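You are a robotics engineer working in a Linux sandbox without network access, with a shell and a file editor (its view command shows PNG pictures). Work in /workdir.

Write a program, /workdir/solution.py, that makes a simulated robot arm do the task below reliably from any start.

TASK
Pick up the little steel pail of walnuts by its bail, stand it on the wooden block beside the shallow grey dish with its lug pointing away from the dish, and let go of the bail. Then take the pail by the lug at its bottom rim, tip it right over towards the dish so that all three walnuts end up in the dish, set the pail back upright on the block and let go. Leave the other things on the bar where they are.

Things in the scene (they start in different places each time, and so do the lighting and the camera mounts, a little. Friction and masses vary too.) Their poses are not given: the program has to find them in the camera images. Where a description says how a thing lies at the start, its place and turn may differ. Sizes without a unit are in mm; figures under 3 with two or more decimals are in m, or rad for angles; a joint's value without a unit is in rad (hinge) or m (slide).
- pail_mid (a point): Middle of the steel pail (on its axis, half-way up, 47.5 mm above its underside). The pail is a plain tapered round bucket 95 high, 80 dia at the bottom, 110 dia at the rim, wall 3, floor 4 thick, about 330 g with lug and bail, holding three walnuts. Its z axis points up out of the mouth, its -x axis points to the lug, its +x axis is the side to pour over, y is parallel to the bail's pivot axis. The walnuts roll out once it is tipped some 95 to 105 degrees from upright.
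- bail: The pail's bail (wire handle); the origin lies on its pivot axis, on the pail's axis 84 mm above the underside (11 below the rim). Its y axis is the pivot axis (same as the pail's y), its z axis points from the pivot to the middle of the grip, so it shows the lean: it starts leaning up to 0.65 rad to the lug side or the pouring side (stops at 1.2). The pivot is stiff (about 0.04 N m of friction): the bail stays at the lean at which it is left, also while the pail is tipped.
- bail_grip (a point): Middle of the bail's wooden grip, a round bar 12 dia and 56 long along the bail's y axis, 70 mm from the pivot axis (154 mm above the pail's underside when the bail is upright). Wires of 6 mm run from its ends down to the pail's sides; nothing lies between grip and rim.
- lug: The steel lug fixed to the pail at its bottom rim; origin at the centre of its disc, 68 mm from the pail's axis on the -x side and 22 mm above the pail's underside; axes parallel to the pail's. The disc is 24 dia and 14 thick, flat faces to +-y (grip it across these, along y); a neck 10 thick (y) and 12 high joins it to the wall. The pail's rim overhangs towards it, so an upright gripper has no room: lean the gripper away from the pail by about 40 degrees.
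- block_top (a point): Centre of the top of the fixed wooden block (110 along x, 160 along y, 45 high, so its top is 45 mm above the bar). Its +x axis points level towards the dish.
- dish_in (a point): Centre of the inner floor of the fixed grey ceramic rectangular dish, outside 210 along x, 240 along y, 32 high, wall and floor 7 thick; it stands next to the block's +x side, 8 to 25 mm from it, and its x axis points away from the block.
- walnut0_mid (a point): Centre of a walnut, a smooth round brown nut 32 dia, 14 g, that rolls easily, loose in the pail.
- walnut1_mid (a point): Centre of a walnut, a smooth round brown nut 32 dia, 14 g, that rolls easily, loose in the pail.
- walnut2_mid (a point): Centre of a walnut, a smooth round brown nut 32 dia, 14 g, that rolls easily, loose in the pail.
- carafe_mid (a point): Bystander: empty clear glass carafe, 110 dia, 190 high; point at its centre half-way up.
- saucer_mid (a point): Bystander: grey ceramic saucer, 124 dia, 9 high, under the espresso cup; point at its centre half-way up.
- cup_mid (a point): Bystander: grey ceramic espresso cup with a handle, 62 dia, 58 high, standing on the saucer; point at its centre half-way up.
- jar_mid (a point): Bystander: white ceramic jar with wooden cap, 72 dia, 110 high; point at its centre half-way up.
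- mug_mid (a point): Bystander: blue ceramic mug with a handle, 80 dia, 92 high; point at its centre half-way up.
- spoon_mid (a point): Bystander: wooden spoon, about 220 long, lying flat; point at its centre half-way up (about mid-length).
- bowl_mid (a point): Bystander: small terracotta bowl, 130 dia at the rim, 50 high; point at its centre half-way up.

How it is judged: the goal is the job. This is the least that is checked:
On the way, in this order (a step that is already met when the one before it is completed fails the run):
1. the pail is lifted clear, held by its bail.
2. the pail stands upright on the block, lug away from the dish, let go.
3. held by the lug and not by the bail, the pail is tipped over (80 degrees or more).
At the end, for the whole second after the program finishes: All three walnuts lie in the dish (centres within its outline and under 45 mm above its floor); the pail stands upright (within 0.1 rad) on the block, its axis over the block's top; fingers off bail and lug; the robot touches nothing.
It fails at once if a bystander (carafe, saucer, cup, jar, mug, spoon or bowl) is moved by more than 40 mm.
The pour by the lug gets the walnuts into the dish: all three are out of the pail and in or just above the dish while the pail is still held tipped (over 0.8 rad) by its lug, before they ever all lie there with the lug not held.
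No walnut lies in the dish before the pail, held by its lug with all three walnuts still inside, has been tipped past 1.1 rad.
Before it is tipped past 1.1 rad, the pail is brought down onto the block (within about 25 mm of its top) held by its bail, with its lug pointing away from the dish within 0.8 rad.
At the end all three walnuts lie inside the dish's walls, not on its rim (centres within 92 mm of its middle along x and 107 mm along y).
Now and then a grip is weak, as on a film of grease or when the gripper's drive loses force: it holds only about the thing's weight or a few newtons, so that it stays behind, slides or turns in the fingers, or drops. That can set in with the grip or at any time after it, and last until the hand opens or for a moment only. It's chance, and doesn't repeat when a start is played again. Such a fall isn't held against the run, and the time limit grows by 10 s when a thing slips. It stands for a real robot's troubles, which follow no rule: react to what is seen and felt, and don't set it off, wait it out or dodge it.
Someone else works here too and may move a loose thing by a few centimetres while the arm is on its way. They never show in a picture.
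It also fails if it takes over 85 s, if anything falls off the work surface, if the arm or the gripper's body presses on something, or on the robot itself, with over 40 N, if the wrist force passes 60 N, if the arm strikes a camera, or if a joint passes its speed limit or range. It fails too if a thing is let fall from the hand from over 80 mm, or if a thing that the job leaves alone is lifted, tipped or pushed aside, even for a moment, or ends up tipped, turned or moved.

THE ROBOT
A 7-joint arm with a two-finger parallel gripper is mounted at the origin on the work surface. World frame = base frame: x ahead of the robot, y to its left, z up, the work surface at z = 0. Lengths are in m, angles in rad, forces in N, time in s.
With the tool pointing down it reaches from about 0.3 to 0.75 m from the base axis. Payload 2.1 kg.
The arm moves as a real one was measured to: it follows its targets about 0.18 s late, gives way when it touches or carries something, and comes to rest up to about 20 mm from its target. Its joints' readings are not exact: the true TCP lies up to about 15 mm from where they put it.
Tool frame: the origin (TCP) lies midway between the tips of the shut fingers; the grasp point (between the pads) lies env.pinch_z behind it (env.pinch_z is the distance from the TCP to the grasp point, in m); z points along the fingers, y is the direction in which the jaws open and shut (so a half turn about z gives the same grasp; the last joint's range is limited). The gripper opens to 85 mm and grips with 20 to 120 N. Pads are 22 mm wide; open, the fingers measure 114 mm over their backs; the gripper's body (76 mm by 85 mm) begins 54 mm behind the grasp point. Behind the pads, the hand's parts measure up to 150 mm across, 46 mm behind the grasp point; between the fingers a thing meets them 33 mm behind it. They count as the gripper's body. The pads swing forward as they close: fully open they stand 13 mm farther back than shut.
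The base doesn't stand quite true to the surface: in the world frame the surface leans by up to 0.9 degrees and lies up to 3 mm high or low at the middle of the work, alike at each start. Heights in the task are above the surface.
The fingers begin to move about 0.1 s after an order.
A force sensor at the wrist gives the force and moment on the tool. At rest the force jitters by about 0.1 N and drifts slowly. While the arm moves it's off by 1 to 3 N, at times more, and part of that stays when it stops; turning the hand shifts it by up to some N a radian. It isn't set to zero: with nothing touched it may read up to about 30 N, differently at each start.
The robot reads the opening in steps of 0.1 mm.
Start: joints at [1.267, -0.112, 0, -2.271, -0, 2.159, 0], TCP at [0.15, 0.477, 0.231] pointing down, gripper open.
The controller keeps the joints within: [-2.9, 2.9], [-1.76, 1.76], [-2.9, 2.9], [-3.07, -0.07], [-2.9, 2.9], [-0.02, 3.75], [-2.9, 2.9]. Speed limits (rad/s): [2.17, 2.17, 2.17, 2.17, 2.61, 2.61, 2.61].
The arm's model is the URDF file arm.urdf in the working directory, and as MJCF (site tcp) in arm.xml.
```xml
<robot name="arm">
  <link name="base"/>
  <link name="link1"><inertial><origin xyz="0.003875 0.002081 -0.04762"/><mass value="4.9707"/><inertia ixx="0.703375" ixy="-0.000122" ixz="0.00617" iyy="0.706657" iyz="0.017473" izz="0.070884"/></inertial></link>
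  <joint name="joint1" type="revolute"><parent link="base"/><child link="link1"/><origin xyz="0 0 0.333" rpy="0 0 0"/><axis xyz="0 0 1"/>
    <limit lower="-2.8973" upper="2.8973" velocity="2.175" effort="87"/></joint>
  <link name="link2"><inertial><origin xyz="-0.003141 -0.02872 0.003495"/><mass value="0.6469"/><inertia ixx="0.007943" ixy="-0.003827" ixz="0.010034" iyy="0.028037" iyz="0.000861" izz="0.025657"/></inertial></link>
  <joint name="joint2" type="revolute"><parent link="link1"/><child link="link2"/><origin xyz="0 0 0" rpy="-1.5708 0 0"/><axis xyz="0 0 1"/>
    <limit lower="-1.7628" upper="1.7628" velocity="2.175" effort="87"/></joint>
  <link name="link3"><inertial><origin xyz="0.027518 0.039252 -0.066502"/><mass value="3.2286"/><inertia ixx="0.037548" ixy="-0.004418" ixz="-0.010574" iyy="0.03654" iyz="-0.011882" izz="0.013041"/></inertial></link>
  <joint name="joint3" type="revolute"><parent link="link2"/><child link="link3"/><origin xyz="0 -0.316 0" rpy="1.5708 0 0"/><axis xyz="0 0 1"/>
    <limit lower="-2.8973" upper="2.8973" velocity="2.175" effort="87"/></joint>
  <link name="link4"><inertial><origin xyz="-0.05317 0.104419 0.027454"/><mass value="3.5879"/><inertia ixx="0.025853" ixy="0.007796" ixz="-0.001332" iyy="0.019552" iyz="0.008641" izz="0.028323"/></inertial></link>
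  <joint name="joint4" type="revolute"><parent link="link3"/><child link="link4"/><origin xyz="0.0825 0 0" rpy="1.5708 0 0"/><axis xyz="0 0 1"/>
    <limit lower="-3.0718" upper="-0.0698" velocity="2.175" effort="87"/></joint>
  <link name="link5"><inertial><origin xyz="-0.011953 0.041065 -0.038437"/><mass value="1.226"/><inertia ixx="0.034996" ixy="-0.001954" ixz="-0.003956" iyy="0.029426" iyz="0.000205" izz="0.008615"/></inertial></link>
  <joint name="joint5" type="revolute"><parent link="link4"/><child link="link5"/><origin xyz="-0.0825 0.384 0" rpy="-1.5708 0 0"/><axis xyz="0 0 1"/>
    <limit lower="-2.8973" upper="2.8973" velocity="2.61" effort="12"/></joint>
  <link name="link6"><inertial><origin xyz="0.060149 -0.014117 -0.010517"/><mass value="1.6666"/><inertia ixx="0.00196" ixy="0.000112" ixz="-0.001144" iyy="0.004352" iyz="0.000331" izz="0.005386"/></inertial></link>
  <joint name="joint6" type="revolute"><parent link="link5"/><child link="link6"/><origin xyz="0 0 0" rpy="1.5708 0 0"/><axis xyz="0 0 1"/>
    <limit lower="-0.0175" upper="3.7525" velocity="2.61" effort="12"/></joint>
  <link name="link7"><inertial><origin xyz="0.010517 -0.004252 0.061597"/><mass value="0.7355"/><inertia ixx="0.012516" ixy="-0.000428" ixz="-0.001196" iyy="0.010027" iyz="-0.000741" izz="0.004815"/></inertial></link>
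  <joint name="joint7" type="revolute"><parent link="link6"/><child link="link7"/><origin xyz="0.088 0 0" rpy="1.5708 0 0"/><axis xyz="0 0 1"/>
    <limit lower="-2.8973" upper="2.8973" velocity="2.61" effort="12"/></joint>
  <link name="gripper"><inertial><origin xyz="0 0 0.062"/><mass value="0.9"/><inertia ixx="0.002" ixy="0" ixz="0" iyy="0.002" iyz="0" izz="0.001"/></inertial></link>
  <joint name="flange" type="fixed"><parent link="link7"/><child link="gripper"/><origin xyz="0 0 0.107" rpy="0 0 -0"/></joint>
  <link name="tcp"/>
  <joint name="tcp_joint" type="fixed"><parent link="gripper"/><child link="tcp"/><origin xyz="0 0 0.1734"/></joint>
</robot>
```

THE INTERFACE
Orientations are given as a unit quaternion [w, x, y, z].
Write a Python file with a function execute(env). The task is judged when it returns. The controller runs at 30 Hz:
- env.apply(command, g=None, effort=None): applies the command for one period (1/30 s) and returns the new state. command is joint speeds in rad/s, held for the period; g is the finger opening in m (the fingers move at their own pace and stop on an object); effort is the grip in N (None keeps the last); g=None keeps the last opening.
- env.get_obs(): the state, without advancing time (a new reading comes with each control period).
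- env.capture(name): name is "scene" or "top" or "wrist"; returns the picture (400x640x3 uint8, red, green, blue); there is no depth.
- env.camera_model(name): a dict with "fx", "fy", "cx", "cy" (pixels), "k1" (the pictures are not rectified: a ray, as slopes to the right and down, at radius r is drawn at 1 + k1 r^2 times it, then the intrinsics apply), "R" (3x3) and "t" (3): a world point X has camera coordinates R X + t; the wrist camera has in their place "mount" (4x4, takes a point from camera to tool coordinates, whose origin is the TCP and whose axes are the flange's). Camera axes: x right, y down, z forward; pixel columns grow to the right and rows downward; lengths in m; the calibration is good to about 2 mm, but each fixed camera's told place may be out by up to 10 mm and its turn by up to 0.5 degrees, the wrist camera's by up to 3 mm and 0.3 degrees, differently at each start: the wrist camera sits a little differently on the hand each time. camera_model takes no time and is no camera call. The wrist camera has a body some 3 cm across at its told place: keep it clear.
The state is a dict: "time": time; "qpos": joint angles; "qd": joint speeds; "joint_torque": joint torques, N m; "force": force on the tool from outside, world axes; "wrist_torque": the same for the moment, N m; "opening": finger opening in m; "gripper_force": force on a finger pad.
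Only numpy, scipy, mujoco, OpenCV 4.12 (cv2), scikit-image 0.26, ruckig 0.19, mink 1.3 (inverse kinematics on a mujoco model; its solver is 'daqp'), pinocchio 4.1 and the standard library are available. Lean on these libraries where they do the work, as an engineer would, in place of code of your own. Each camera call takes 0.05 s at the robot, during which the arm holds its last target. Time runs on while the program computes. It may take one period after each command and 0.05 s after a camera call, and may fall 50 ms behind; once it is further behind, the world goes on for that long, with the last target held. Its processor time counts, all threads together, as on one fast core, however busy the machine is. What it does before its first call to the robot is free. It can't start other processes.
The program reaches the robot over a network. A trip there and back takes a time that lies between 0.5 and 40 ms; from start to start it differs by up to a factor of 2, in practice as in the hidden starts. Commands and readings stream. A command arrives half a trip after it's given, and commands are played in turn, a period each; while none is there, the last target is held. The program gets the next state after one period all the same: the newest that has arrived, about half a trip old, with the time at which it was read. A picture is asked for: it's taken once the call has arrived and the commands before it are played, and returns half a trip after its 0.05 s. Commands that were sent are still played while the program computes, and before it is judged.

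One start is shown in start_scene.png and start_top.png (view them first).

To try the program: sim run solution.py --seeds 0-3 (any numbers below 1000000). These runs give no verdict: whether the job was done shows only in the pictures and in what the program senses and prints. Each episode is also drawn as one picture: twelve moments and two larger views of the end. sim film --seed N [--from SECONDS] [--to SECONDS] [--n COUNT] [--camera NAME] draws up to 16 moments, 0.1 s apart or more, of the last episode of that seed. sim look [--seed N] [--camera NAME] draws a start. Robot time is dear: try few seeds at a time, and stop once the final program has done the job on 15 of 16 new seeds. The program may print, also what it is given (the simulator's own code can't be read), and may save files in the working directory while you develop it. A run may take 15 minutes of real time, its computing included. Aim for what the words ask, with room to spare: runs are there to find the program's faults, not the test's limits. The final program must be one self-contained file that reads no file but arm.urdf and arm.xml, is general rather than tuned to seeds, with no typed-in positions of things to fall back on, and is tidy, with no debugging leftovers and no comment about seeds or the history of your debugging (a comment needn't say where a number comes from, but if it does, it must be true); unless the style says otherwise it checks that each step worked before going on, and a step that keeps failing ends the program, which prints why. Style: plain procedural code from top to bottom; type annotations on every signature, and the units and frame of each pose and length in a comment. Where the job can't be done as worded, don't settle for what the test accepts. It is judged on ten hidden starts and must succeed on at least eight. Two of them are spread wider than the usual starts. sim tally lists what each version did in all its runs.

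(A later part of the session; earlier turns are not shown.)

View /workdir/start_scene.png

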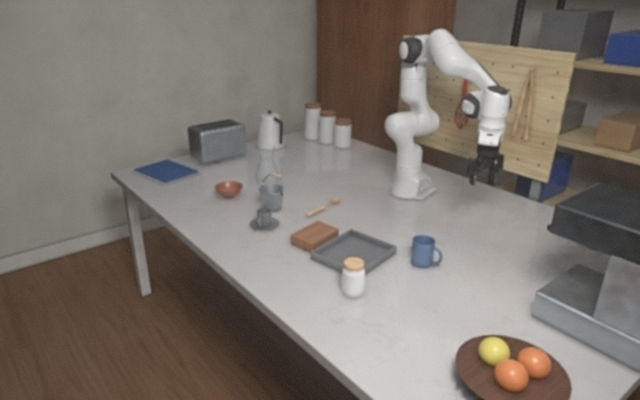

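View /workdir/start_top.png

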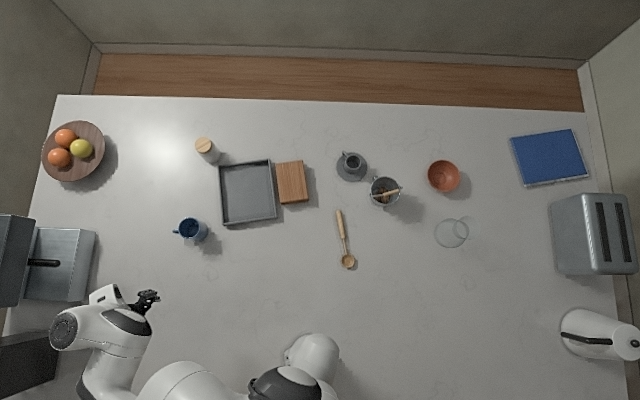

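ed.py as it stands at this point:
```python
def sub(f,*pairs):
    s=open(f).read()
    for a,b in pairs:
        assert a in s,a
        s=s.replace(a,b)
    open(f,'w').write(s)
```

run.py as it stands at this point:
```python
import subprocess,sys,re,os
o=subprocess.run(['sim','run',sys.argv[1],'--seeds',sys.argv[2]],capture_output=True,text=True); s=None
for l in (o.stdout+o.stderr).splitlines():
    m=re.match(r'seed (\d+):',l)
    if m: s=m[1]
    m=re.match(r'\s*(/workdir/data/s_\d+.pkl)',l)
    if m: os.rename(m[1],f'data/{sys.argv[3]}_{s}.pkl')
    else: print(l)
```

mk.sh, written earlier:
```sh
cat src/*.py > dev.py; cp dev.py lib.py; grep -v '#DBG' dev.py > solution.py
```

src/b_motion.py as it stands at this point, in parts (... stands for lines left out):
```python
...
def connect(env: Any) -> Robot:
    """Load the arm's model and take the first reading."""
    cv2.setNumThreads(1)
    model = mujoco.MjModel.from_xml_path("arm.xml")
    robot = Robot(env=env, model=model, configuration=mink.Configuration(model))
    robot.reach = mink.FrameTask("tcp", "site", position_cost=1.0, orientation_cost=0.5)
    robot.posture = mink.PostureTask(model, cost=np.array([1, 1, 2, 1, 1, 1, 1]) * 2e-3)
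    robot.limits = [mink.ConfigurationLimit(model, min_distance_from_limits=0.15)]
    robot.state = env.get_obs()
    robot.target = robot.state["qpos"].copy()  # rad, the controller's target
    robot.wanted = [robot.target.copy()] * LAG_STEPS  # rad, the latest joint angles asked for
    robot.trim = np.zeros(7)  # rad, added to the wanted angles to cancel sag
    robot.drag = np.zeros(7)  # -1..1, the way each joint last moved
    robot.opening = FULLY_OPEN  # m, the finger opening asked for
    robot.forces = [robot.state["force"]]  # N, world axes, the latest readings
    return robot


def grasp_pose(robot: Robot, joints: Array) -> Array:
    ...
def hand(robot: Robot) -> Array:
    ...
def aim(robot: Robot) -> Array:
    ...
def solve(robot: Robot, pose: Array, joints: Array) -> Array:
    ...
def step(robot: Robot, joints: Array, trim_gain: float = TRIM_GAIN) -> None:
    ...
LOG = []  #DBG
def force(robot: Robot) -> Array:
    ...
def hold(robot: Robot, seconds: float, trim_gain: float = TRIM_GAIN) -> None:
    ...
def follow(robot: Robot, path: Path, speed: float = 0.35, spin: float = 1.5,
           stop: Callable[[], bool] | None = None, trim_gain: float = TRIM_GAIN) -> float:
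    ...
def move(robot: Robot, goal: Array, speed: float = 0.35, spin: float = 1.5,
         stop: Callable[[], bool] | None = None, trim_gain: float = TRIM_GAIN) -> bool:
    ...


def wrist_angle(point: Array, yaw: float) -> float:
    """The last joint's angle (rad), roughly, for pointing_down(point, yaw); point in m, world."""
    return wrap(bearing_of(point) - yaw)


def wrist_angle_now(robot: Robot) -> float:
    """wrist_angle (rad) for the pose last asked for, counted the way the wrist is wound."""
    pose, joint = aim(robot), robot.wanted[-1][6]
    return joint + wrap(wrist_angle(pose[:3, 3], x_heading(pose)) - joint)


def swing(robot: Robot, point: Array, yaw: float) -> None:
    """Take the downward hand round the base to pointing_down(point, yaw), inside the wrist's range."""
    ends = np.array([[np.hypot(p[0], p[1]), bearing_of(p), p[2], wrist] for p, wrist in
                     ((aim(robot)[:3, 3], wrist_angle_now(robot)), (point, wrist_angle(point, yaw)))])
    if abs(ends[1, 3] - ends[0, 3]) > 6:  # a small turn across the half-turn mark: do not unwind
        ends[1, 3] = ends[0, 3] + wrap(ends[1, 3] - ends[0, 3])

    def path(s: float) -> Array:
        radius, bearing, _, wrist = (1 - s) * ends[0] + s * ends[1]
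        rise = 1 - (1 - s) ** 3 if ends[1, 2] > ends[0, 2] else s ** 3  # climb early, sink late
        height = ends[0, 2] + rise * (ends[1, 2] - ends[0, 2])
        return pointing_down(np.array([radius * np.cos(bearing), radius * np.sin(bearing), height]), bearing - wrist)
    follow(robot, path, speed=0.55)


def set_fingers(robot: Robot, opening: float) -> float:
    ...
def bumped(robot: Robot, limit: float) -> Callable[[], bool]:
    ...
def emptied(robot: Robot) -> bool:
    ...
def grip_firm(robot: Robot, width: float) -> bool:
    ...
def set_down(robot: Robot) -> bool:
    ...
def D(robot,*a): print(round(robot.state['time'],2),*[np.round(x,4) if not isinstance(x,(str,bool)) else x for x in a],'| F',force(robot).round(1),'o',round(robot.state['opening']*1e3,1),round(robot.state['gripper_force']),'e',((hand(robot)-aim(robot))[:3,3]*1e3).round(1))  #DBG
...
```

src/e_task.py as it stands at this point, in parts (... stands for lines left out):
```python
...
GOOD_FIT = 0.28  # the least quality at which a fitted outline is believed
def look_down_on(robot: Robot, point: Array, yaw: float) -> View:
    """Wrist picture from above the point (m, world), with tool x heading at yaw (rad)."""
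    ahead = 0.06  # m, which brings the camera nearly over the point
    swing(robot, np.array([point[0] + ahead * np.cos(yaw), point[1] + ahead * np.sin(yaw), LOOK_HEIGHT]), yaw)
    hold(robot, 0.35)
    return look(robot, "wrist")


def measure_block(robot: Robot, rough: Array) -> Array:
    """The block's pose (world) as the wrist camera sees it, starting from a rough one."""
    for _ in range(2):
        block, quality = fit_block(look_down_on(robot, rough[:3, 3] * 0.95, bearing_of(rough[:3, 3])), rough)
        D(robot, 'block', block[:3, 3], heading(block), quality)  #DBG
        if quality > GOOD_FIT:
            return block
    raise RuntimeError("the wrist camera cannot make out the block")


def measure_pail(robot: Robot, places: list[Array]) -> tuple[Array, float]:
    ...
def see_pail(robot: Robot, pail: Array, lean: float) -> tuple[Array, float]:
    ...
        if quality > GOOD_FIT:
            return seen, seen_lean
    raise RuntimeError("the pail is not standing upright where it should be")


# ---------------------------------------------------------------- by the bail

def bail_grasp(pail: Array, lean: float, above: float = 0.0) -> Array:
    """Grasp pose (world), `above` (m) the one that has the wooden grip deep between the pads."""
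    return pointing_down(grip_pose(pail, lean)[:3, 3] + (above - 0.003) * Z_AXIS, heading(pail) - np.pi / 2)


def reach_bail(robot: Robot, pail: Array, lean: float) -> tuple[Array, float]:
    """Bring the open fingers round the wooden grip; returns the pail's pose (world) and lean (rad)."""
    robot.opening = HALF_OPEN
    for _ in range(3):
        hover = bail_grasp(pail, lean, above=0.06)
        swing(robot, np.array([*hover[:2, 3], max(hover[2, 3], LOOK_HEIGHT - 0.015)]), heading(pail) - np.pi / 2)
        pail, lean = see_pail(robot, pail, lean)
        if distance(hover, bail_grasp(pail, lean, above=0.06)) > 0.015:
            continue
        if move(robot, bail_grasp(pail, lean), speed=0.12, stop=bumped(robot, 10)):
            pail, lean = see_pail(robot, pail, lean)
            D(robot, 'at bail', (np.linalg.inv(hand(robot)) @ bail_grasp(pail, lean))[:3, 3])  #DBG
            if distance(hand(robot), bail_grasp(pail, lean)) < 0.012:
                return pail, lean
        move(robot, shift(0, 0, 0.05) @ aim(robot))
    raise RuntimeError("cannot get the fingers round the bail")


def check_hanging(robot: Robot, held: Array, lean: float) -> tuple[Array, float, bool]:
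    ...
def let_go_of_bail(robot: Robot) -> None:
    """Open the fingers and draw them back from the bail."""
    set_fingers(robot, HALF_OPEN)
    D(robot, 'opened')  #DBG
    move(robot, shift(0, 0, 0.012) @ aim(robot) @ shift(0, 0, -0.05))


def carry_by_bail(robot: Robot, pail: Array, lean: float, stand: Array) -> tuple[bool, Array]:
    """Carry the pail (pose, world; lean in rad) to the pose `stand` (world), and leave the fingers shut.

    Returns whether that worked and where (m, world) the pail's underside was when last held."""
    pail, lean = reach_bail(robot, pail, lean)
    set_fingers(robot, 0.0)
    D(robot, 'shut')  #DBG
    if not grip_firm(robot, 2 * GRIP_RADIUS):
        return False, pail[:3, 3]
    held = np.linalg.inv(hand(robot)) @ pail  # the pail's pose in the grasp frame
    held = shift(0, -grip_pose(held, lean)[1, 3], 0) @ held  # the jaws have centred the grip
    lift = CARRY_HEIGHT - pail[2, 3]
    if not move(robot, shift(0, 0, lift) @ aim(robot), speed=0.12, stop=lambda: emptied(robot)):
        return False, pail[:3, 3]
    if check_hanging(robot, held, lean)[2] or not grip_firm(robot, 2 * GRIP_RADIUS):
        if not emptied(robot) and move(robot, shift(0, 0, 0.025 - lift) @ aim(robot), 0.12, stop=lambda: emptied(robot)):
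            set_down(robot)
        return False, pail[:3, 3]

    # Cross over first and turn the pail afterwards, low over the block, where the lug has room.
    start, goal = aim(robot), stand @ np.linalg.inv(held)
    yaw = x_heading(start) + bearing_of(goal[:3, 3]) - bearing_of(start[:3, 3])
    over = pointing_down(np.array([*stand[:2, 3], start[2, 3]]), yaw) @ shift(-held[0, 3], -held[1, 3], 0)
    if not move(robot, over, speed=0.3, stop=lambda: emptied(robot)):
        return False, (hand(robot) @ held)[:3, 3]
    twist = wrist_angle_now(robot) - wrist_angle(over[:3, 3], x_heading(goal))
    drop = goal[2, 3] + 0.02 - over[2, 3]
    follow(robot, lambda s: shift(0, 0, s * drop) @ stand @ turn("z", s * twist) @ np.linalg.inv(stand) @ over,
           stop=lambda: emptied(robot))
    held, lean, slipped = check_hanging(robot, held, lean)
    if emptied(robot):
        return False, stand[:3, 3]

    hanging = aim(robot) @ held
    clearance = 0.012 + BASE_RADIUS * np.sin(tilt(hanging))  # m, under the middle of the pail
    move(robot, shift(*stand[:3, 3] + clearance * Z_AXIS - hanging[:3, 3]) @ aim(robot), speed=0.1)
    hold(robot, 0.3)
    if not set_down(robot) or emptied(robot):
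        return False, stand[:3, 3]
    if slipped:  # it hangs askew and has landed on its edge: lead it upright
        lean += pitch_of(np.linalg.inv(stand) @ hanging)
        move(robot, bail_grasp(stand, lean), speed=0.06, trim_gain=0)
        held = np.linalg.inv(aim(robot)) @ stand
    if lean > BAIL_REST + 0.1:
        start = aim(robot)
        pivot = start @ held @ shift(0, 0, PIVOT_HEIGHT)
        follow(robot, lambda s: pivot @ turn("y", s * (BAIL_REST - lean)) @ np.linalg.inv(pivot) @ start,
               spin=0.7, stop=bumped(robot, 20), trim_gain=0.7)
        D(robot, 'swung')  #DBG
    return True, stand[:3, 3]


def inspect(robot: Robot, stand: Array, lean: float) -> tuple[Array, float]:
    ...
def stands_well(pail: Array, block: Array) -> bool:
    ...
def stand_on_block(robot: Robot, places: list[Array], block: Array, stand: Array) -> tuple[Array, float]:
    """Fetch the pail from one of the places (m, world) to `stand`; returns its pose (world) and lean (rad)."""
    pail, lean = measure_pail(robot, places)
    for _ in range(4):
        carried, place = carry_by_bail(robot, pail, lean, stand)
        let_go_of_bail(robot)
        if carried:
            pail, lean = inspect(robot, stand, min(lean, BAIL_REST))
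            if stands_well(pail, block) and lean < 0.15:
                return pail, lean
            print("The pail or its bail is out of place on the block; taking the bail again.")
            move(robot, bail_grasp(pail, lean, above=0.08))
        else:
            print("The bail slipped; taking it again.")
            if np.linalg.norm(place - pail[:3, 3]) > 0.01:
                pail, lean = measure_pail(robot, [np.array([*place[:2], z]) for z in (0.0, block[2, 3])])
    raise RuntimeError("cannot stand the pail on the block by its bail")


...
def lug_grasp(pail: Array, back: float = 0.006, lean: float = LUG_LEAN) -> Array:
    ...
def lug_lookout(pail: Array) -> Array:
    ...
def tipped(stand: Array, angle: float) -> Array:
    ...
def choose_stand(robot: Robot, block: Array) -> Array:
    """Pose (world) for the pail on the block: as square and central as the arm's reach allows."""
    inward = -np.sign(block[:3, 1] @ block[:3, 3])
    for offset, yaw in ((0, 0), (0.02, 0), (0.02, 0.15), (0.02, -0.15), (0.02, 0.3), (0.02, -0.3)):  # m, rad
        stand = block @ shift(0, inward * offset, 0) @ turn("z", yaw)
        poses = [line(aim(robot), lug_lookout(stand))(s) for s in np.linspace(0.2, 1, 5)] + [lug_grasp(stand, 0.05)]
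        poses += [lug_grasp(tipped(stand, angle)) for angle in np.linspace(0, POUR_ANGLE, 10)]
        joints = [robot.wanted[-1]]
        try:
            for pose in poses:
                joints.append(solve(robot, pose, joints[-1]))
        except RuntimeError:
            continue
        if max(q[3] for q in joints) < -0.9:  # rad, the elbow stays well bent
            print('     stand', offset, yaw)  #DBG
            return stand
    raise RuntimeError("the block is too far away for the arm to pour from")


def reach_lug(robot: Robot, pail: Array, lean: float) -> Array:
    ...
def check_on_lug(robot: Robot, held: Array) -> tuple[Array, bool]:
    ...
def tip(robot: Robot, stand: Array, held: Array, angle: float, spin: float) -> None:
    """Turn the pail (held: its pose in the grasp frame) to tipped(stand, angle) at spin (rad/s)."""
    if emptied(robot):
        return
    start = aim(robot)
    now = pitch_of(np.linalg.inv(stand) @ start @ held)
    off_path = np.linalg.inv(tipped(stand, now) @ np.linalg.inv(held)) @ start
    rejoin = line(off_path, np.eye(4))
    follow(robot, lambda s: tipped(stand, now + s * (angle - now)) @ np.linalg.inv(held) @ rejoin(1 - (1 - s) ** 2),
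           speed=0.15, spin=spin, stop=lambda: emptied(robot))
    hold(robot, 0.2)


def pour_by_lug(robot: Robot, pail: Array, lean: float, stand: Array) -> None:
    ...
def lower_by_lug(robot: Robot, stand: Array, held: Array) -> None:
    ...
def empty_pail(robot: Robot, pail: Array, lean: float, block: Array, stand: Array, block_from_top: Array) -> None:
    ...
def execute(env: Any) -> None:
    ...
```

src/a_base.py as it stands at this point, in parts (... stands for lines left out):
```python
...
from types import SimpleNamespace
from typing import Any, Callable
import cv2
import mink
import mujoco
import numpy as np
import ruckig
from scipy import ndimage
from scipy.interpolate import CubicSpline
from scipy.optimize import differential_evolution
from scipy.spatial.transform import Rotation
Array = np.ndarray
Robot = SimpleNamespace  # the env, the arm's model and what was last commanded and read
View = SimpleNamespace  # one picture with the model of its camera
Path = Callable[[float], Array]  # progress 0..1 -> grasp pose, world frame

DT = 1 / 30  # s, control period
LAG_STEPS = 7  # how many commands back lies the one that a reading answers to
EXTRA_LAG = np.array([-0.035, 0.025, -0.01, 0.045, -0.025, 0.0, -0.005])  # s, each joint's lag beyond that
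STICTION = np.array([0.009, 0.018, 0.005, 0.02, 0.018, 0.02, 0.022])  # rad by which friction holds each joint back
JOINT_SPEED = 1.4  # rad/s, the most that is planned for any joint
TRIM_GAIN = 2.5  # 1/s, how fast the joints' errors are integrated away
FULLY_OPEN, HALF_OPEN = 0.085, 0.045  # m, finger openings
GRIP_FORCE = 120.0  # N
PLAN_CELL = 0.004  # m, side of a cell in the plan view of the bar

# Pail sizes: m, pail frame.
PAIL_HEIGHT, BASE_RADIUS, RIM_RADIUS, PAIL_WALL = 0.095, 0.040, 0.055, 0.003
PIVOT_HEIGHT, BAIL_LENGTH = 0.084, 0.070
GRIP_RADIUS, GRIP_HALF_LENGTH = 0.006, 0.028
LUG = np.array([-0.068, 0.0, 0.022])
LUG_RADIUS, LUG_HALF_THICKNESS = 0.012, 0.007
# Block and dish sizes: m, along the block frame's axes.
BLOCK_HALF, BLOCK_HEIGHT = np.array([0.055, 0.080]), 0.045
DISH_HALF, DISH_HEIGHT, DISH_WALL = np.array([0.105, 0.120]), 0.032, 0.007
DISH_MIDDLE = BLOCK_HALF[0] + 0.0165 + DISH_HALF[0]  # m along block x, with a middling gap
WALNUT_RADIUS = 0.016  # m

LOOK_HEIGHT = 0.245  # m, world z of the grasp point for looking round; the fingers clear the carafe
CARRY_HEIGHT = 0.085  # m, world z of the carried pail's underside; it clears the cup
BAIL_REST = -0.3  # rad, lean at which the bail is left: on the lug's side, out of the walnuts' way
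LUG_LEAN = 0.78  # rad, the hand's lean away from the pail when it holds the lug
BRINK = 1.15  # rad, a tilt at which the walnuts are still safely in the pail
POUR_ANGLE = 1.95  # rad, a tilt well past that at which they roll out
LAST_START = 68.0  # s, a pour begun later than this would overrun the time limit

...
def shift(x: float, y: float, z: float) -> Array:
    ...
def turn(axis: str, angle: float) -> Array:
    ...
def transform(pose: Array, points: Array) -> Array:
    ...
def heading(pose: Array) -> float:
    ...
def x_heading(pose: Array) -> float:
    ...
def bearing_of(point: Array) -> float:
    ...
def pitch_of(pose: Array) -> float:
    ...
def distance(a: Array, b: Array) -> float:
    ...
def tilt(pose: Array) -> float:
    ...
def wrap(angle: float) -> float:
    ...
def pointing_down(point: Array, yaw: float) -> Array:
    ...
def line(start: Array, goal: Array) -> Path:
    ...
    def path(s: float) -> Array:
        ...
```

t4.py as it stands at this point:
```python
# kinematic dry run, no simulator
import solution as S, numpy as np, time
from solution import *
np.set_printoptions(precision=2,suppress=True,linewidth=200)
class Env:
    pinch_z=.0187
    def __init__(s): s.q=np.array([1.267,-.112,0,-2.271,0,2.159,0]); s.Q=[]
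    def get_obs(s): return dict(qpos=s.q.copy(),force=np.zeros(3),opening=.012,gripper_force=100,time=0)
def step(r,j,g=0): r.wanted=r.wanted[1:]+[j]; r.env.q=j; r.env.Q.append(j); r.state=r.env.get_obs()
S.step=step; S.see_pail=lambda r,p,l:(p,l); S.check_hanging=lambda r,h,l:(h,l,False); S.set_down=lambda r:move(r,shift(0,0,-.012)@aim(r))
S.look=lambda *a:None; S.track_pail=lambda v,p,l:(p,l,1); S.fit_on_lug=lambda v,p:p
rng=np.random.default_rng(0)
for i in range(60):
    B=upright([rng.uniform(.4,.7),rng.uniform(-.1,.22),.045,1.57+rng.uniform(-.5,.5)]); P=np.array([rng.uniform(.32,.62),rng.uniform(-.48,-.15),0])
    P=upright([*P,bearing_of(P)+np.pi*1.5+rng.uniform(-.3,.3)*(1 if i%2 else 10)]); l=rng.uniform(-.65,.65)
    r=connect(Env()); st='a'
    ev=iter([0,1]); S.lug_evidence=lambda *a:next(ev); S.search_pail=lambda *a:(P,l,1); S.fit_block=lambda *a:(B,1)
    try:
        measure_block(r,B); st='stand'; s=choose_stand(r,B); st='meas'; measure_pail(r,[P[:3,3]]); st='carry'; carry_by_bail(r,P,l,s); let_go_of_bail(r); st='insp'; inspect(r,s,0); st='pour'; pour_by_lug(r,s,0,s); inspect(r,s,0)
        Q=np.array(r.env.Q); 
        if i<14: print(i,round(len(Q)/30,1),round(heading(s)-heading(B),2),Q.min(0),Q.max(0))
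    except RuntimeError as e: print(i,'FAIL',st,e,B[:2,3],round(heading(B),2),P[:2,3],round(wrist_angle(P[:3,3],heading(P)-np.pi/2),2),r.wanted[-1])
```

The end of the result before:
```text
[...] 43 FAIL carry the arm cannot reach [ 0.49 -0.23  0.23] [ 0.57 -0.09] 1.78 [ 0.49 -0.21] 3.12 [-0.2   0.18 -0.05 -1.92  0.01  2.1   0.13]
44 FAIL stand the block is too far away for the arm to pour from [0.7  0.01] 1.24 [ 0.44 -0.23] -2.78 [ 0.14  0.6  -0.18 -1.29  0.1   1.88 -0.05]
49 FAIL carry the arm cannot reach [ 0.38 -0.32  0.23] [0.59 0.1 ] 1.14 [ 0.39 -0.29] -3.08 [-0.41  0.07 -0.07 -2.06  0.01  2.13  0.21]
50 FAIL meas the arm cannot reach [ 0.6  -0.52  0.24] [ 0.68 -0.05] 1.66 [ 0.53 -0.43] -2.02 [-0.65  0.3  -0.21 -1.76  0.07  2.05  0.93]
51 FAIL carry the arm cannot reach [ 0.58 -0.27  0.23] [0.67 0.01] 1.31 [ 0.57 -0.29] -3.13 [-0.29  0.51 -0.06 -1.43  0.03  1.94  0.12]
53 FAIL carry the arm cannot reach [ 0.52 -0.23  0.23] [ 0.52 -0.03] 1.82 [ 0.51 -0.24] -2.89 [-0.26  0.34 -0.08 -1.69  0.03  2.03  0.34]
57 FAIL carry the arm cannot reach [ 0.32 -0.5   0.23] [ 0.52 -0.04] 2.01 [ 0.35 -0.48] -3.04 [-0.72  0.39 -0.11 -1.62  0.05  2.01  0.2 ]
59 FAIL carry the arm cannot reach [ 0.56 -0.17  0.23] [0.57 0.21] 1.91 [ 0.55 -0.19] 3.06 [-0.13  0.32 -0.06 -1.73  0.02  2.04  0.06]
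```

```bash
cd /workdir; python - <<'E'
from ed import sub
sub('src/b_motion.py',("""    if abs(ends[1, 3] - ends[0, 3]) > 6:  # a small turn across the half-turn mark: do not unwind
        ends[1, 3] = ends[0, 3] + wrap(ends[1, 3] - ends[0, 3])
""",""),
('''def wrist_angle_now(robot: Robot) -> float:
    """wrist_angle (rad) for the pose last asked for, counted the way the wrist is wound."""
    pose, joint = aim(robot), robot.wanted[-1][6]
    return joint + wrap(wrist_angle(pose[:3, 3], x_heading(pose)) - joint)


''',''),
("""    ends = np.array([[np.hypot(p[0], p[1]), bearing_of(p), p[2], wrist] for p, wrist in
                     ((aim(robot)[:3, 3], wrist_angle_now(robot)), (point, wrist_angle(point, yaw)))])
""","""    start = aim(robot)
    ends = np.array([[np.hypot(p[0], p[1]), bearing_of(p), p[2], wrist_angle(p, angle)]
                     for p, angle in ((start[:3, 3], x_heading(start)), (point, yaw))])
"""),("[1, 1, 2, 1, 1, 1, 1]","[1, 1, 4, 1, 1, 1, 1]"),("limits=0.15","limits=0.12"))
sub('src/a_base.py',("TRIM_GAIN =","WRIST_RANGE = 2.7  # rad, the most that the last joint is asked to turn either way\nTRIM_GAIN ="),
("CARRY_HEIGHT =","LOOK_REACH = 0.75  # m from the base axis, the furthest that the hand goes at that height\nCARRY_HEIGHT ="))
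sub('src/e_task.py',
("""    ahead = 0.06  # m, which brings the camera nearly over the point
    swing(robot, np.array([point[0] + ahead * np.cos(yaw), point[1] + ahead * np.sin(yaw), LOOK_HEIGHT]), yaw)
""","""    spot = point[:2] + 0.06 * np.array([np.cos(yaw), np.sin(yaw)])  # m, world; the camera is then nearly above
    swing(robot, np.array([*spot * min(1, LOOK_REACH / np.linalg.norm(spot)), LOOK_HEIGHT]), yaw)
"""),("rough[:3, 3] * 0.95","rough[:3, 3]"),
('''def bail_grasp(pail: Array, lean: float, above: float = 0.0) -> Array:
    """Grasp pose (world), `above` (m) the one that has the wooden grip deep between the pads."""
''','''def bail_grasp(pail: Array, lean: float, side: int, above: float = 0.0) -> Array:
    """Grasp pose (world), `above` (m) the one that has the wooden grip deep between the pads.

    The wrist camera is on the pail's +y side (side = 1) or its -y side (side = -1)."""
'''),("heading(pail) - np.pi / 2)\n\n\ndef reach_bail(robot: Robot, pail: Array, lean: float)","heading(pail) - side * np.pi / 2)\n\n\ndef reach_bail(robot: Robot, pail: Array, lean: float, side: int)"),
("LOOK_HEIGHT - 0.015)]), heading(pail) - np.pi / 2)","LOOK_HEIGHT - 0.015)]), x_heading(hover))"),
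("bail_grasp(pail, lean, above=0.08)","pointing_down(aim(robot)[:3, 3] + 0.05 * Z_AXIS, x_heading(aim(robot)))"),
("bail_grasp(pail, lean","bail_grasp(pail, lean, side"),("bail_grasp(stand, lean","bail_grasp(stand, lean, side"),
("def carry_by_bail(robot: Robot, pail: Array, lean: float, stand","def carry_by_bail(robot: Robot, pail: Array, lean: float, side: int, stand"),
("reach_bail(robot, pail, lean)","reach_bail(robot, pail, lean, side)"),
("wrist_angle_now(robot)","wrist_angle(over[:3, 3], yaw)"),
("""    yaw = x_heading(start) + bearing_of(goal[:3, 3]) - bearing_of(start[:3, 3])
""","""    yaw = bearing_of(stand[:3, 3]) - np.clip(wrist_angle(start[:3, 3], x_heading(start)), -2.6, 2.6)
"""),
("    if lean > BAIL_REST + 0.1:","    if side == 1 and lean > BAIL_REST + 0.1:"),
("""        carried, place = carry_by_bail(robot, pail, lean, stand)
        let_go_of_bail(robot)
        if carried:
""","""        side, goal = 1, stand
        grasp = bail_grasp(pail, lean, side)
        if abs(wrist_angle(grasp[:3, 3], x_heading(grasp))) > WRIST_RANGE:
            # Take the bail from the other side, turn it as far as the wrist goes, and finish with a second grip.
            wrist = wrist_angle(stand[:3, 3], heading(stand) + np.pi / 2)
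            side, goal = -1, stand @ turn("z", wrist - np.clip(wrist, 0.05 - WRIST_RANGE, WRIST_RANGE - 0.05))
        carried, place = carry_by_bail(robot, pail, lean, side, goal)
        let_go_of_bail(robot)
        if carried and side == -1:
            pail = goal
        elif carried:
"""),
("""    for offset, yaw in ((0, 0)""","""    options = []
    for offset, yaw in ((0, 0)"""),
("""        if max(q[3] for q in joints) < -0.9:  # rad, the elbow stays well bent
            print('     stand', offset, yaw)  #DBG
            return stand
    raise RuntimeError("the block is too far away for the arm to pour from")
""","""        options.append((max(q[3] for q in joints), stand))
        if options[-1][0] < -0.9:  # rad, the elbow stays well bent
            break
    if not options:
        raise RuntimeError("the block is too far away for the arm to pour from")
    return min(options, key=lambda option: option[0])[1]
"""),("(0.02, 0.3), (0.02, -0.3)","(0.03, 0.3), (0.03, -0.3)"))
sub('t4.py',("measure_pail(r,[P[:3,3]]); st='carry'; carry_by_bail(r,P,l,s); let_go_of_bail(r); st='insp'; inspect(r,s,0)","stand_on_block(r,[P[:3,3]],B,s)"))
E
sh mk.sh; python t4.py; python run.py dev.py 2-5 r
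```

```text
0 33.0 0.15 [-0.82 -0.43 -0.06 -2.72 -0.77  1.16 -0.26] [ 1.27  1.03  0.03 -1.02  1.01  2.46  2.43]
1 42.6 0.0 [-0.77 -0.11 -0.06 -2.27 -1.13  1.46 -0.6 ] [ 1.27  0.92  0.04 -1.05  0.59  2.36  2.59]
2 35.4 -0.15 [-0.8  -0.11 -0.06 -2.27 -1.11  1.5  -2.62] [ 1.27  0.88  0.03 -1.13  0.61  2.35  2.46]
3 44.0 0.0 [-0.68 -0.19 -0.07 -2.55 -0.77  1.44 -2.58] [ 1.27  0.53  0.04 -1.42  0.91  2.47  2.63]
4 37.6 0.0 [-0.78 -0.11 -0.07 -2.27 -0.92  1.46 -1.28] [ 1.27  0.8   0.04 -1.32  0.76  2.29  2.38]
5 41.9 0.0 [-0.63 -0.12 -0.07 -2.43 -1.03  1.69 -0.55] [ 1.27  0.72  0.03 -1.1   0.61  2.44  2.62]
6 35.7 0.0 [-0.62 -0.11 -0.06 -2.27 -0.84  1.36 -0.78] [ 1.27  0.83  0.02 -1.1   0.87  2.36  2.49]
7 FAIL stand the block is too far away for the arm to pour from [0.65 0.15] 1.31 [ 0.58 -0.46] -3.04 [ 0.26  0.61 -0.04 -1.27  0.02  1.88 -0.01]
8 34.8 0.15 [-0.81 -0.36 -0.09 -2.54 -0.71  1.08 -1.36] [ 1.27  1.04  0.05 -0.99  1.14  2.51  2.51]
9 40.9 0.0 [-0.57 -0.33 -0.06 -2.64 -1.01  1.62 -0.59] [ 1.27  0.71  0.02 -1.5   0.67  2.49  2.6 ]
10 44.0 0.15 [-0.6  -0.11 -0.06 -2.27 -0.82  1.18 -2.63] [ 1.27  1.09  0.06 -0.93  0.96  2.37  2.37]
11 44.9 0.3 [-0.62 -0.11 -0.05 -2.27 -0.96  1.26 -2.62] [ 1.27  1.28  0.06 -0.61  0.77  2.27  2.17]
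12 39.8 0.0 [-0.64 -0.11 -0.07 -2.27 -0.86  1.45 -1.33] [ 1.27  0.94  0.03 -0.77  0.85  2.39  2.5 ]
13 FAIL stand the block is too far away for the arm to pour from [ 0.69 -0.1 ] 1.93 [ 0.61 -0.16] -2.93 [-0.1   0.72 -0.05 -1.1   0.04  1.81 -0.02]
seed 2: ran (43.29 s, 3.76 s of it while the program computed)
  peaks (forces smoothed over 0.04 s; joint_speed as a share of its limit): {'wrist_N': 5.43, 'joint_speed': 0.55}
  printed:
    block score 1.6999067
    pail scores [1.   0.72 0.59]
    2.57 block [0.4566 0.0184 0.0425] 1.3051 0.5372 | F [-2.5 -3.1 -6.4] o 85.0 0 e [-0.3 -5.3  0.9]
    4.0 pail [ 0.384 -0.224  0.   ] [ 0.3873 -0.2278  0.0005] 1.1695 -0.2096 0.6029 | F [-3.7 -2.3 -5.8] o 85.0 0 e [-6.6 -2.1  2.3]
         track 5.1 [ 0.3834 -0.2304  0.003 ] -2.01 0.22 [0.47, 0.48, 0.47]
         track 6.6 [ 0.3895 -0.2281 -0.0022] 1.19 -0.24 [0.58, 0.58, 0.58]
    6.62 lug [0.1997 0.4421] | F [-2.9 -2.8 -6.3] o 85.0 0 e [-4.4 -5.2 -2.8]
         track 8.0 [ 0.3841 -0.2322  0.0015] 1.19 -0.24 [0.56, 0.57, 0.57]
         track 9.8 [ 0.3843 -0.2306  0.0023] 1.19 -0.23 [0.53, 0.54, 0.49]
    9.85 at bail [-0.0026 -0.0038  0.0009] | F [-2.9 -2.7 -6.1] o 45.0 0 e [ 1.5 -2.8  1.8]
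    10.62 shut | F [-3.4 -2.5 -5.5] o 8.8 117 e [ 0.6 -1.7  0.4]
         hang [ 0.002  0.     0.001 -0.013 -0.248  0.007] -0.23 [0.64, 0.61, 0.54, 0.22]
    12.18 hanging 0.0031 0.008 | F [ -2.9  -2.6 -10.6] o 8.8 117 e [-3.9  2.7 -2.9]
         hang [ 0.002 -0.     0.001 -0.01  -0.24   0.018] -0.23 [0.51, 0.53, 0.44, 0.32]
    14.98 hanging 0.0031 0.0154 | F [ -3.2  -2.7 -11. ] o 8.8 117 e [ 2.7 -2.8 -3.3]
    17.53 set down True -0.1883 | F [ -2.4  -2.7 -10.6] o 8.8 117 e [0. 0. 0.]
    18.1 opened | F [-2.9 -2.7 -6.3] o 45.0 0 e [3.7 0.  8.2]
         track 20.9 [0.4702 0.0132 0.0413] 1.25 -0.25 [0.63, 0.64, 0.64]
         on block [-0.0016 -0.0144 -0.0012] -0.06
         track 22.4 [0.4698 0.0147 0.0404] 1.24 -0.28 [0.75, 0.73, 0.55]
         track 24.2 [0.4692 0.015  0.0407] 1.23 -0.25 [0.68, 0.68, 0.5]
    24.25 at lug [ 0.0019  0.0027 -0.0014] | F [-3.8 -0.3 -6.2] o 45.0 0 e [2.1 1.8 0.6]
    24.93 shut | F [-4.2 -0.1 -5.5] o 12.1 117 e [ 2.8  1.4 -0.7]
         onlug 25.0 [-0.003 -0.     0.003  0.011] [0.74, 0.41, 0.51, 0.25, 0.17]
         onlug 26.3 [-0.001  0.     0.001  0.013] [0.76, 0.44, 0.45, 0.28, 0.19]
    26.31 on lug 0.0005 | F [ -4.1  -0.7 -10.7] o 12.1 117 e [ 2.4 -4.9  1.1]
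         onlug 28.9 [-0.001  0.     0.     0.007] [0.46, 0.24, 0.17, 0.17, 0.16]
    28.92 on lug 0.0003 | F [-4.8  0.3 -4. ] o 12.1 118 e [-1.3  2.1 -0.1]
         onlug 32.6 [ 0.    -0.001  0.     0.014] [0.57, 0.27, 0.31, 0.2, 0.14]
    32.65 on lug 0.0017 | F [ -3.9   0.7 -11.1] o 12.0 124 e [ 1.   0.7 -0.3]
         onlug 35.0 [-0.    -0.001 -0.     0.018] [0.6, 0.28, 0.35, 0.22, 0.13]
    35.04 on lug 0.0023 | F [ -4.   -0.3 -10.1] o 12.0 124 e [ 1.9 -6.4  1.4]
         onlug 37.1 [ 0.    -0.001 -0.     0.02 ] [0.77, 0.42, 0.51, 0.29, 0.25]
    37.14 on lug 0.0023 | F [ -4.   -0.5 -10.5] o 12.0 124 e [ 3.  -7.1 -2.2]
    39.16 set down True 1.3789 | F [-4.  -0.8 -8.7] o 12.0 124 e [0. 0. 0.]
    39.62 opened | F [-4.1 -0.8 -6.5] o 45.0 0 e [-0.6  2.1  0.8]
         track 41.7 [0.4619 0.0181 0.0388] 1.3 -0.24 [0.67, 0.68, 0.67]
         areas [0.75 2.84]
    Walnuts seen in the dish: 4.
         on block [ 0.001  -0.0051 -0.0038] -0.01
    Done: the walnuts are in the dish and the pail stands on the block.
seed 3: ran (64.89 s, 4.76 s of it while the program computed)
  peaks (forces smoothed over 0.04 s; joint_speed as a share of its limit): {'wrist_N': 5.97, 'joint_speed': 0.57}
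  printed:
    block score 1.6346698
    pail scores [0.92 0.76 0.63]
    2.83 block [0.5599 0.0197 0.0447] 1.6032 0.4879 | F [ 2.8 -2.1 -0.5] o 85.0 0 e [-1.5 -2.5 -1.5]
    4.63 pail [ 0.456 -0.4    0.   ] [ 0.4658 -0.401   0.0052] 2.9243 0.5379 0.6336 | F [ 1.2 -2.6  0.2] o 85.0 0 e [-2.   1.  -0.4]
         track 6.3 [ 0.4633 -0.407   0.0051] -0.23 -0.51 [0.49, 0.49, 0.5]
         track 8.2 [ 0.4647 -0.4046  0.006 ] 2.91 0.56 [0.71, 0.71, 0.71]
    8.18 lug [0.0248 0.7599] | F [ 0.1 -2.7  0.1] o 85.0 0 e [ 2.8  2.5 -8.2]
         track 11.6 [ 0.4624 -0.404   0.006 ] 2.91 0.56 [0.57, 0.57, 0.56]
         track 13.5 [ 0.4607 -0.4032  0.0056] 2.92 0.54 [0.55, 0.55, 0.55]
    13.48 at bail [ 0.0018 -0.0019  0.0025] | F [ 1.9 -0.2  0.6] o 45.0 0 e [ 0.8 -2.   2.8]
    14.25 shut | F [1.8 0.3 0.4] o 8.7 117 e [-0.  -1.1  1.2]
         hang [-0.001 -0.004 -0.003  0.102  0.52   0.066] 0.54 [0.66, 0.59, 0.27, 0.19]
    15.78 hanging 0.0035 0.1143 | F [ 2.3 -0.1 -3.4] o 8.7 117 e [-3.   2.6 -3.1]
         hang [-0.001 -0.003 -0.001  0.098  0.51   0.073] 0.54 [0.55, 0.49, 0.36, 0.22]
    20.32 hanging 0.0032 0.1265 | F [ 2.3 -2.3 -3.8] o 8.7 117 e [ 0.4 -1.4 -2.1]
    22.48 set down True 0.7637 | F [ 2.2 -2.  -2.4] o 8.7 117 e [0. 0. 0.]
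    24.18 swung | F [ 2.5 -1.9 -4.4] o 8.7 117 e [-0.6 -5.7 -4.8]
    24.75 opened | F [ 2.6 -1.8 -0.4] o 45.0 0 e [ 4.7 -6.1  2.8]
         track 27.5 [0.573  0.0338 0.0429] 1.59 0.16 [0.5, 0.59, 0.7]
         on block [ 0.0136 -0.0135 -0.0017] -0.01
    The pail or its bail is out of place on the block; taking the bail again.
         track 30.7 [0.5714 0.0372 0.0493] 1.58 0.14 [0.59, 0.58, 0.59]
         track 32.3 [0.5702 0.0386 0.0511] 1.56 0.13 [0.52, 0.53, 0.53]
    32.32 at bail [-0.0053  0.0008 -0.0003] | F [ 2.4 -1.9  0.1] o 45.0 0 e [4.3 1.  1.7]
    33.09 shut | F [ 2.9 -1.7 -0. ] o 8.6 117 e [1.6 1.6 1.9]
         hang [ 0.002 -0.002 -0.002  0.019  0.176  0.018] 0.13 [0.61, 0.53, 0.53, 0.53]
    34.26 hanging 0.0023 0.0328 | F [ 2.9 -2.5 -3.3] o 8.6 117 e [-4.   1.2  2.5]
         hang [ 0.002 -0.002 -0.003  0.021  0.175  0.008] 0.13 [0.51, 0.57, 0.59, 0.59]
    35.8 hanging 0.003 0.0365 | F [ 3.  -1.9 -3.2] o 8.6 117 e [ -2.    2.7 -11.1]
    38.31 set down True 1.0641 | F [ 2.9 -1.7 -2.4] o 8.6 117 e [0. 0. 0.]
    39.41 swung | F [ 2.5 -2.2 -3.5] o 8.6 117 e [-4.9 -4.4 -8.1]
    39.98 opened | F [ 2.3 -1.9 -0.2] o 45.0 0 e [ 0.8 -4.5 -1. ]
         track 42.7 [0.5744 0.044  0.0433] 1.65 -0.05 [0.54, 0.7, 0.73]
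         on block [ 0.0238 -0.0152 -0.0013] 0.05
         track 44.2 [0.5723 0.044  0.0446] 1.66 -0.08 [0.73, 0.73, 0.52]
         track 46.1 [0.5728 0.0454 0.0446] 1.66 -0.08 [0.63, 0.62, 0.48]
    46.06 at lug [-0.0002  0.0023 -0.0005] | F [ 0.2 -2.3 -0.8] o 45.0 0 e [ 2.7  1.8 -0.5]
    46.75 shut | F [ 0.7 -2.2 -0.6] o 11.7 117 e [ 2.7  0.2 -0.2]
         onlug 46.8 [0.001 0.    0.003 0.029] [0.78, 0.42, 0.52, 0.31, 0.34]
         onlug 48.3 [-0.     0.    -0.     0.004] [0.74, 0.47, 0.43, 0.3, 0.31]
    48.26 on lug 0.0005 | F [ 0.1 -2.5 -4.4] o 11.7 117 e [-4.5 -0.5  1. ]
         onlug 50.6 [-0.     0.    -0.    -0.004] [0.54, 0.37, 0.2, 0.19, 0.21]
    50.62 on lug 0.0006 | F [-0.6 -2.   0.2] o 11.7 118 e [-3.2  3.8 -1.5]
         onlug 54.3 [ 0.001 -0.001  0.001  0.003] [0.56, 0.33, 0.28, 0.18, 0.2]
    54.34 on lug 0.0011 | F [ 0.2 -1.8 -1.3] o 11.6 122 e [ 1.6 -0.   0.2]
         onlug 56.7 [ 0.    -0.001 -0.     0.009] [0.69, 0.4, 0.36, 0.24, 0.22]
    56.71 on lug 0.0016 | F [-0.5 -3.4  1.7] o 11.6 123 e [-4.9 -4.6 -1.6]
         onlug 58.6 [ 0.    -0.001 -0.     0.023] [0.77, 0.41, 0.48, 0.31, 0.3]
    58.62 on lug 0.0026 | F [ 0.4 -2.7 -4.6] o 11.6 122 e [ 2.  -4.4 -2.2]
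    60.62 set down True 0.2515 | F [ 0.3 -2.1 -3.8] o 11.6 122 e [0. 0. 0.]
    61.19 opened | F [ 0.3 -2.4 -0.7] o 45.0 0 e [0.3 1.7 7.1]
         track 63.3 [0.567  0.0254 0.0393] 1.6 -0.06 [0.64, 0.65, 0.64]
         areas [4.47]
    Walnuts seen in the dish: 4.
         on block [ 0.0054 -0.0073 -0.0053] 0.0
    Done: the walnuts are in the dish and the pail stands on the block.
seed 4: ran (59.46 s, 4.8 s of it while the program computed)
  peaks (forces smoothed over 0.04 s; joint_speed as a share of its limit): {'wrist_N': 5.42, 'joint_speed': 0.54}
  printed:
    block score 1.7201331
    pail scores [0.98 0.77 0.64]
    3.21 block [ 0.6587 -0.0646  0.0449] 1.3061 0.4899 | F [-4.8  4.5 -1.8] o 85.0 0 e [-1.2 -2.3 -3.3]
    4.66 pail [ 0.528 -0.284  0.   ] [ 0.5493 -0.2934  0.0017] 1.2238 0.0328 0.5477 | F [-3.6  6.2 -2. ] o 85.0 0 e [-3.8  2.3  3.2]
         track 5.8 [ 0.5453 -0.2989  0.0031] -1.93 -0.01 [0.62, 0.61, 0.6]
         track 7.3 [ 0.5511 -0.2935 -0.0014] 1.23 0.04 [0.46, 0.46, 0.46]
    7.33 lug [0.6274 0.0429] | F [-4.4  4.6 -1.8] o 85.0 0 e [-3.8 -3.9 -3. ]
         track 8.8 [ 0.5454 -0.2992  0.0014] -1.92 -0.03 [0.58, 0.59, 0.59]
         track 10.7 [ 0.5455 -0.2971  0.0036] -1.92 -0.02 [0.52, 0.51, 0.51]
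    10.68 at bail [-0.0029 -0.0033 -0.0006] | F [-4.2  5.3 -1.5] o 45.0 0 e [ 1.6 -2.6  1.6]
    11.44 shut | F [-4.3  5.5 -1.3] o 9.1 117 e [ 0.6 -1.8  0.1]
         hang [-0.001  0.002 -0.002 -0.034  0.009 -0.009] -0.02 [0.6, 0.57, 0.58, 0.55]
    12.97 hanging 0.0037 0.0428 | F [-3.9  5.3 -5.3] o 9.0 117 e [-3.5  2.  -3.6]
         hang [ 0.     0.002 -0.002 -0.021  0.015 -0.033] -0.02 [0.63, 0.61, 0.6, 0.6]
    17.23 hanging 0.0035 0.0379 | F [-0.3 -1.8 -5.4] o 9.0 117 e [-1.2 -0.1  1.1]
    19.56 set down True 0.5706 | F [-0.3 -2.1 -5. ] o 9.0 117 e [0. 0. 0.]
    20.12 opened | F [-0.4 -2.  -1.8] o 45.0 0 e [1.9 0.2 7.7]
         track 24.1 [ 0.6493 -0.0474  0.0482] 1.17 -0.04 [0.51, 0.54, 0.55]
         track 25.4 [ 0.6487 -0.0477  0.0457] 1.16 -0.04 [0.53, 0.53, 0.54]
         track 27.1 [ 0.6479 -0.0465  0.048 ] 1.17 -0.07 [0.48, 0.49, 0.36]
    27.07 at bail [-0.0045  0.0016 -0.0015] | F [-3.9  5.7 -1.6] o 45.0 0 e [ 3.4 -0.9  0.9]
    27.83 shut | F [-3.2  5.2 -1.6] o 9.0 117 e [ 3.4 -0.8  1.2]
         hang [ 0.002  0.    -0.    -0.009 -0.02   0.006] -0.07 [0.5, 0.48, 0.46, 0.46]
    29.03 hanging 0.0014 0.0127 | F [-3.6  6.  -5.2] o 9.0 117 e [-5.   1.2 -0.7]
         hang [ 0.002  0.001 -0.    -0.02  -0.02   0.007] -0.07 [0.54, 0.55, 0.5, 0.49]
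    30.8 hanging 0.0013 0.0204 | F [-4.8  5.1 -5.5] o 9.0 117 e [ 1.6 -0.1 -5.8]
    33.28 set down True 0.6342 | F [-4.3  4.6 -4.7] o 9.0 117 e [0. 0. 0.]
    34.15 swung | F [-4.8  3.9 -6.2] o 9.0 117 e [ -4.4  -0.9 -12.5]
    34.72 opened | F [-4.9  4.2 -1. ] o 45.0 0 e [ 1.1  0.8 -4.2]
         track 37.4 [ 0.6469 -0.0454  0.0437] 1.45 -0.26 [0.57, 0.6, 0.6]
         on block [ 0.0155  0.0164 -0.0012] 0.15
         track 39.0 [ 0.6458 -0.0466  0.0441] 1.44 -0.26 [0.69, 0.7, 0.48]
         track 40.8 [ 0.6455 -0.0433  0.0436] 1.45 -0.32 [0.59, 0.6, 0.41]
    40.82 at lug [-0.0015  0.003   0.0005] | F [ 1.1  2.4 -0.1] o 45.0 0 e [ 2.6  1.4 -1.3]
    41.51 shut | F [1.  1.9 0.6] o 12.1 117 e [ 1.7 -0.2 -1.6]
         onlug 41.6 [0.002 0.001 0.003 0.024] [0.69, 0.3, 0.48, 0.31, 0.27]
         onlug 42.9 [-0.     0.     0.     0.008] [0.71, 0.45, 0.39, 0.28, 0.3]
    42.88 on lug 0.0008 | F [ 1.1  1.9 -4.1] o 12.1 117 e [-5.5 -2.6 -4.5]
         onlug 45.2 [0. 0. 0. 0.] [0.59, 0.31, 0.24, 0.19, 0.17]
    45.23 on lug 0.0 | F [ 0.4  6.4 -4.6] o 12.1 117 e [-3.3  3.6 -2.9]
         onlug 49.0 [ 0.    -0.001  0.     0.016] [0.56, 0.33, 0.29, 0.16, 0.17]
    48.95 on lug 0.0021 | F [ 1.2  4.9 -9.4] o 12.0 123 e [1.6 0.1 0.6]
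         onlug 51.3 [ 0.    -0.001 -0.     0.017] [0.68, 0.34, 0.36, 0.23, 0.22]
    51.3 on lug 0.0024 | F [ 0.8  4.1 -0.9] o 12.0 124 e [-6.7 -4.9 -3.1]
         onlug 53.2 [ 0.    -0.001 -0.     0.025] [0.73, 0.38, 0.45, 0.3, 0.25]
    53.23 on lug 0.0029 | F [ 0.8  1.8 -3.7] o 12.0 123 e [ 2.5 -2.9 -1.1]
    55.29 set down True -0.3601 | F [ 1.   2.2 -3.5] o 12.0 123 e [0. 0. 0.]
    55.76 opened | F [0.8 2.3 0.2] o 45.0 0 e [1.4 1.9 8.6]
         track 57.8 [ 0.6483 -0.0542  0.0386] 1.46 -0.26 [0.6, 0.6, 0.23]
         areas [0.89 2.78]
    Walnuts seen in the dish: 4.
         on block [ 0.0073  0.0127 -0.0063] 0.15
    Done: the walnuts are in the dish and the pail stands on the block.
seed 5: ran (46.0 s, 3.78 s of it while the program computed)
  peaks (forces smoothed over 0.04 s; joint_speed as a share of its limit): {'wrist_N': 10.91, 'joint_speed': 0.55}
  printed:
    block score 1.6898121
    pail scores [0.88 0.73 0.67]
    3.03 block [ 0.6035 -0.0332  0.0451] 1.4166 0.5409 | F [ 5.4 -7.3 -1.1] o 85.0 0 e [-1.2 -1.7 -2. ]
    4.4 pail [ 0.504 -0.236  0.   ] [ 0.5199 -0.2417  0.0021] 2.7443 -0.2258 0.6301 | F [ 5.1 -7.8 -0.3] o 85.0 0 e [-4.  -0.1  2.3]
         track 6.4 [ 0.5219 -0.2505  0.0028] -0.39 0.21 [0.56, 0.55, 0.55]
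         track 8.2 [ 0.5231 -0.2475  0.0007] 2.77 -0.18 [0.52, 0.51, 0.51]
    8.2 lug [0.6633 0.0224] | F [  3.5 -11.5  -1.4] o 85.0 0 e [  2.8   2.  -10.5]
         track 9.7 [ 0.5202 -0.2479  0.0004] -0.42 0.21 [0.57, 0.57, 0.57]
         track 11.5 [ 0.5203 -0.2457  0.0035] -0.42 0.21 [0.52, 0.52, 0.53]
    11.53 at bail [-0.0032  0.0031 -0.0008] | F [  2.9 -11.5  -0.9] o 45.0 0 e [ 1.4 -1.9  2.3]
    12.32 shut | F [  2.7 -11.7   0.1] o 9.0 117 e [ 0.3 -1.2  0.7]
         hang [ 0.001 -0.002  0.     0.033  0.234 -0.042] 0.21 [0.57, 0.6, 0.58, 0.52]
    13.85 hanging 0.0013 0.0477 | F [  3.2 -11.8  -5.4] o 9.0 117 e [-3.5  2.1 -3.7]
         hang [ 0.001 -0.002 -0.001  0.031  0.218 -0.042] 0.21 [0.58, 0.54, 0.56, 0.47]
    17.21 hanging 0.0008 0.0488 | F [ 5.2 -7.1 -5.3] o 9.0 117 e [-3.8  1.1  2.4]
    19.48 set down True -2.354 | F [ 5.4 -7.  -4.6] o 9.0 117 e [0. 0. 0.]
    20.71 swung | F [  4.  -11.1  -4.5] o 9.0 118 e [-4.1 -7.1 -5.8]
    21.27 opened | F [  4.5 -10.7  -0.7] o 45.0 0 e [ 2.3 -6.6  1.2]
         track 24.0 [ 0.6211 -0.0302  0.0444] 1.4 -0.22 [0.54, 0.62, 0.62]
         on block [ 0.0056 -0.0169 -0.0006] -0.01
         track 25.5 [ 0.6197 -0.0279  0.0443] 1.4 -0.22 [0.69, 0.67, 0.44]
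         track 27.4 [ 0.6198 -0.0282  0.0453] 1.4 -0.19 [0.61, 0.62, 0.41]
    27.36 at lug [ 0.0015  0.0011 -0.0016] | F [  3.1 -15.1  -4.6] o 45.0 0 e [1.8 1.6 0.9]
    28.05 shut | F [  3.8 -15.2  -3.9] o 12.1 117 e [ 1.7 -0.4  1.1]
         onlug 28.1 [-0.002 -0.001  0.002  0.024] [0.67, 0.38, 0.5, 0.29, 0.2]
         onlug 29.4 [ 0.     0.    -0.     0.005] [0.72, 0.44, 0.42, 0.28, 0.21]
    29.42 on lug 0.0006 | F [  2.9 -15.3  -9.4] o 12.1 117 e [-3.8 -4.4 -0.1]
         onlug 31.8 [ 0.     0.001  0.    -0.001] [0.54, 0.34, 0.3, 0.16, 0.22]
    31.79 on lug 0.0006 | F [ 3.6 -8.3 -1.9] o 12.1 118 e [-2.4  3.4 -3. ]
         onlug 35.5 [ 0.001 -0.001 -0.     0.009] [0.61, 0.32, 0.27, 0.25, 0.12]
    35.52 on lug 0.0023 | F [ 4.9 -3.7 -6.8] o 11.9 126 e [1.5 0.3 0.4]
         onlug 37.9 [ 0.001 -0.001 -0.     0.023] [0.57, 0.28, 0.32, 0.2, 0.2]
    37.87 on lug 0.003 | F [  3.4 -12.3  -4.9] o 11.9 126 e [-2.7 -5.4  0.4]
         onlug 39.8 [-0.    -0.001  0.     0.029] [0.7, 0.39, 0.44, 0.29, 0.23]
    39.81 on lug 0.003 | F [  2.6 -15.7  -9.3] o 11.9 126 e [ 3.2 -4.7 -0.8]
    41.8 set down True 0.1435 | F [  3.  -15.4  -8.8] o 11.9 126 e [0. 0. 0.]
    42.27 opened | F [  2.6 -15.5  -4.9] o 45.0 0 e [1.8 2.1 9.7]
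         track 44.3 [ 0.6125 -0.0291  0.0421] 1.4 -0.22 [0.62, 0.61, 0.62]
         areas [1.02 1.19 1.02]
    Walnuts seen in the dish: 3.
         on block [ 0.0054 -0.0083 -0.003 ] -0.02
    Done: the walnuts are in the dish and the pail stands on the block.
seed 2 drawn, picture: /workdir/pics/film_25_2.png
seed 3 drawn, picture: /workdir/pics/film_25_3.png
seed 4 drawn, picture: /workdir/pics/film_25_4.png
seed 5 drawn, picture: /workdir/pics/film_25_5.png
4 run
```

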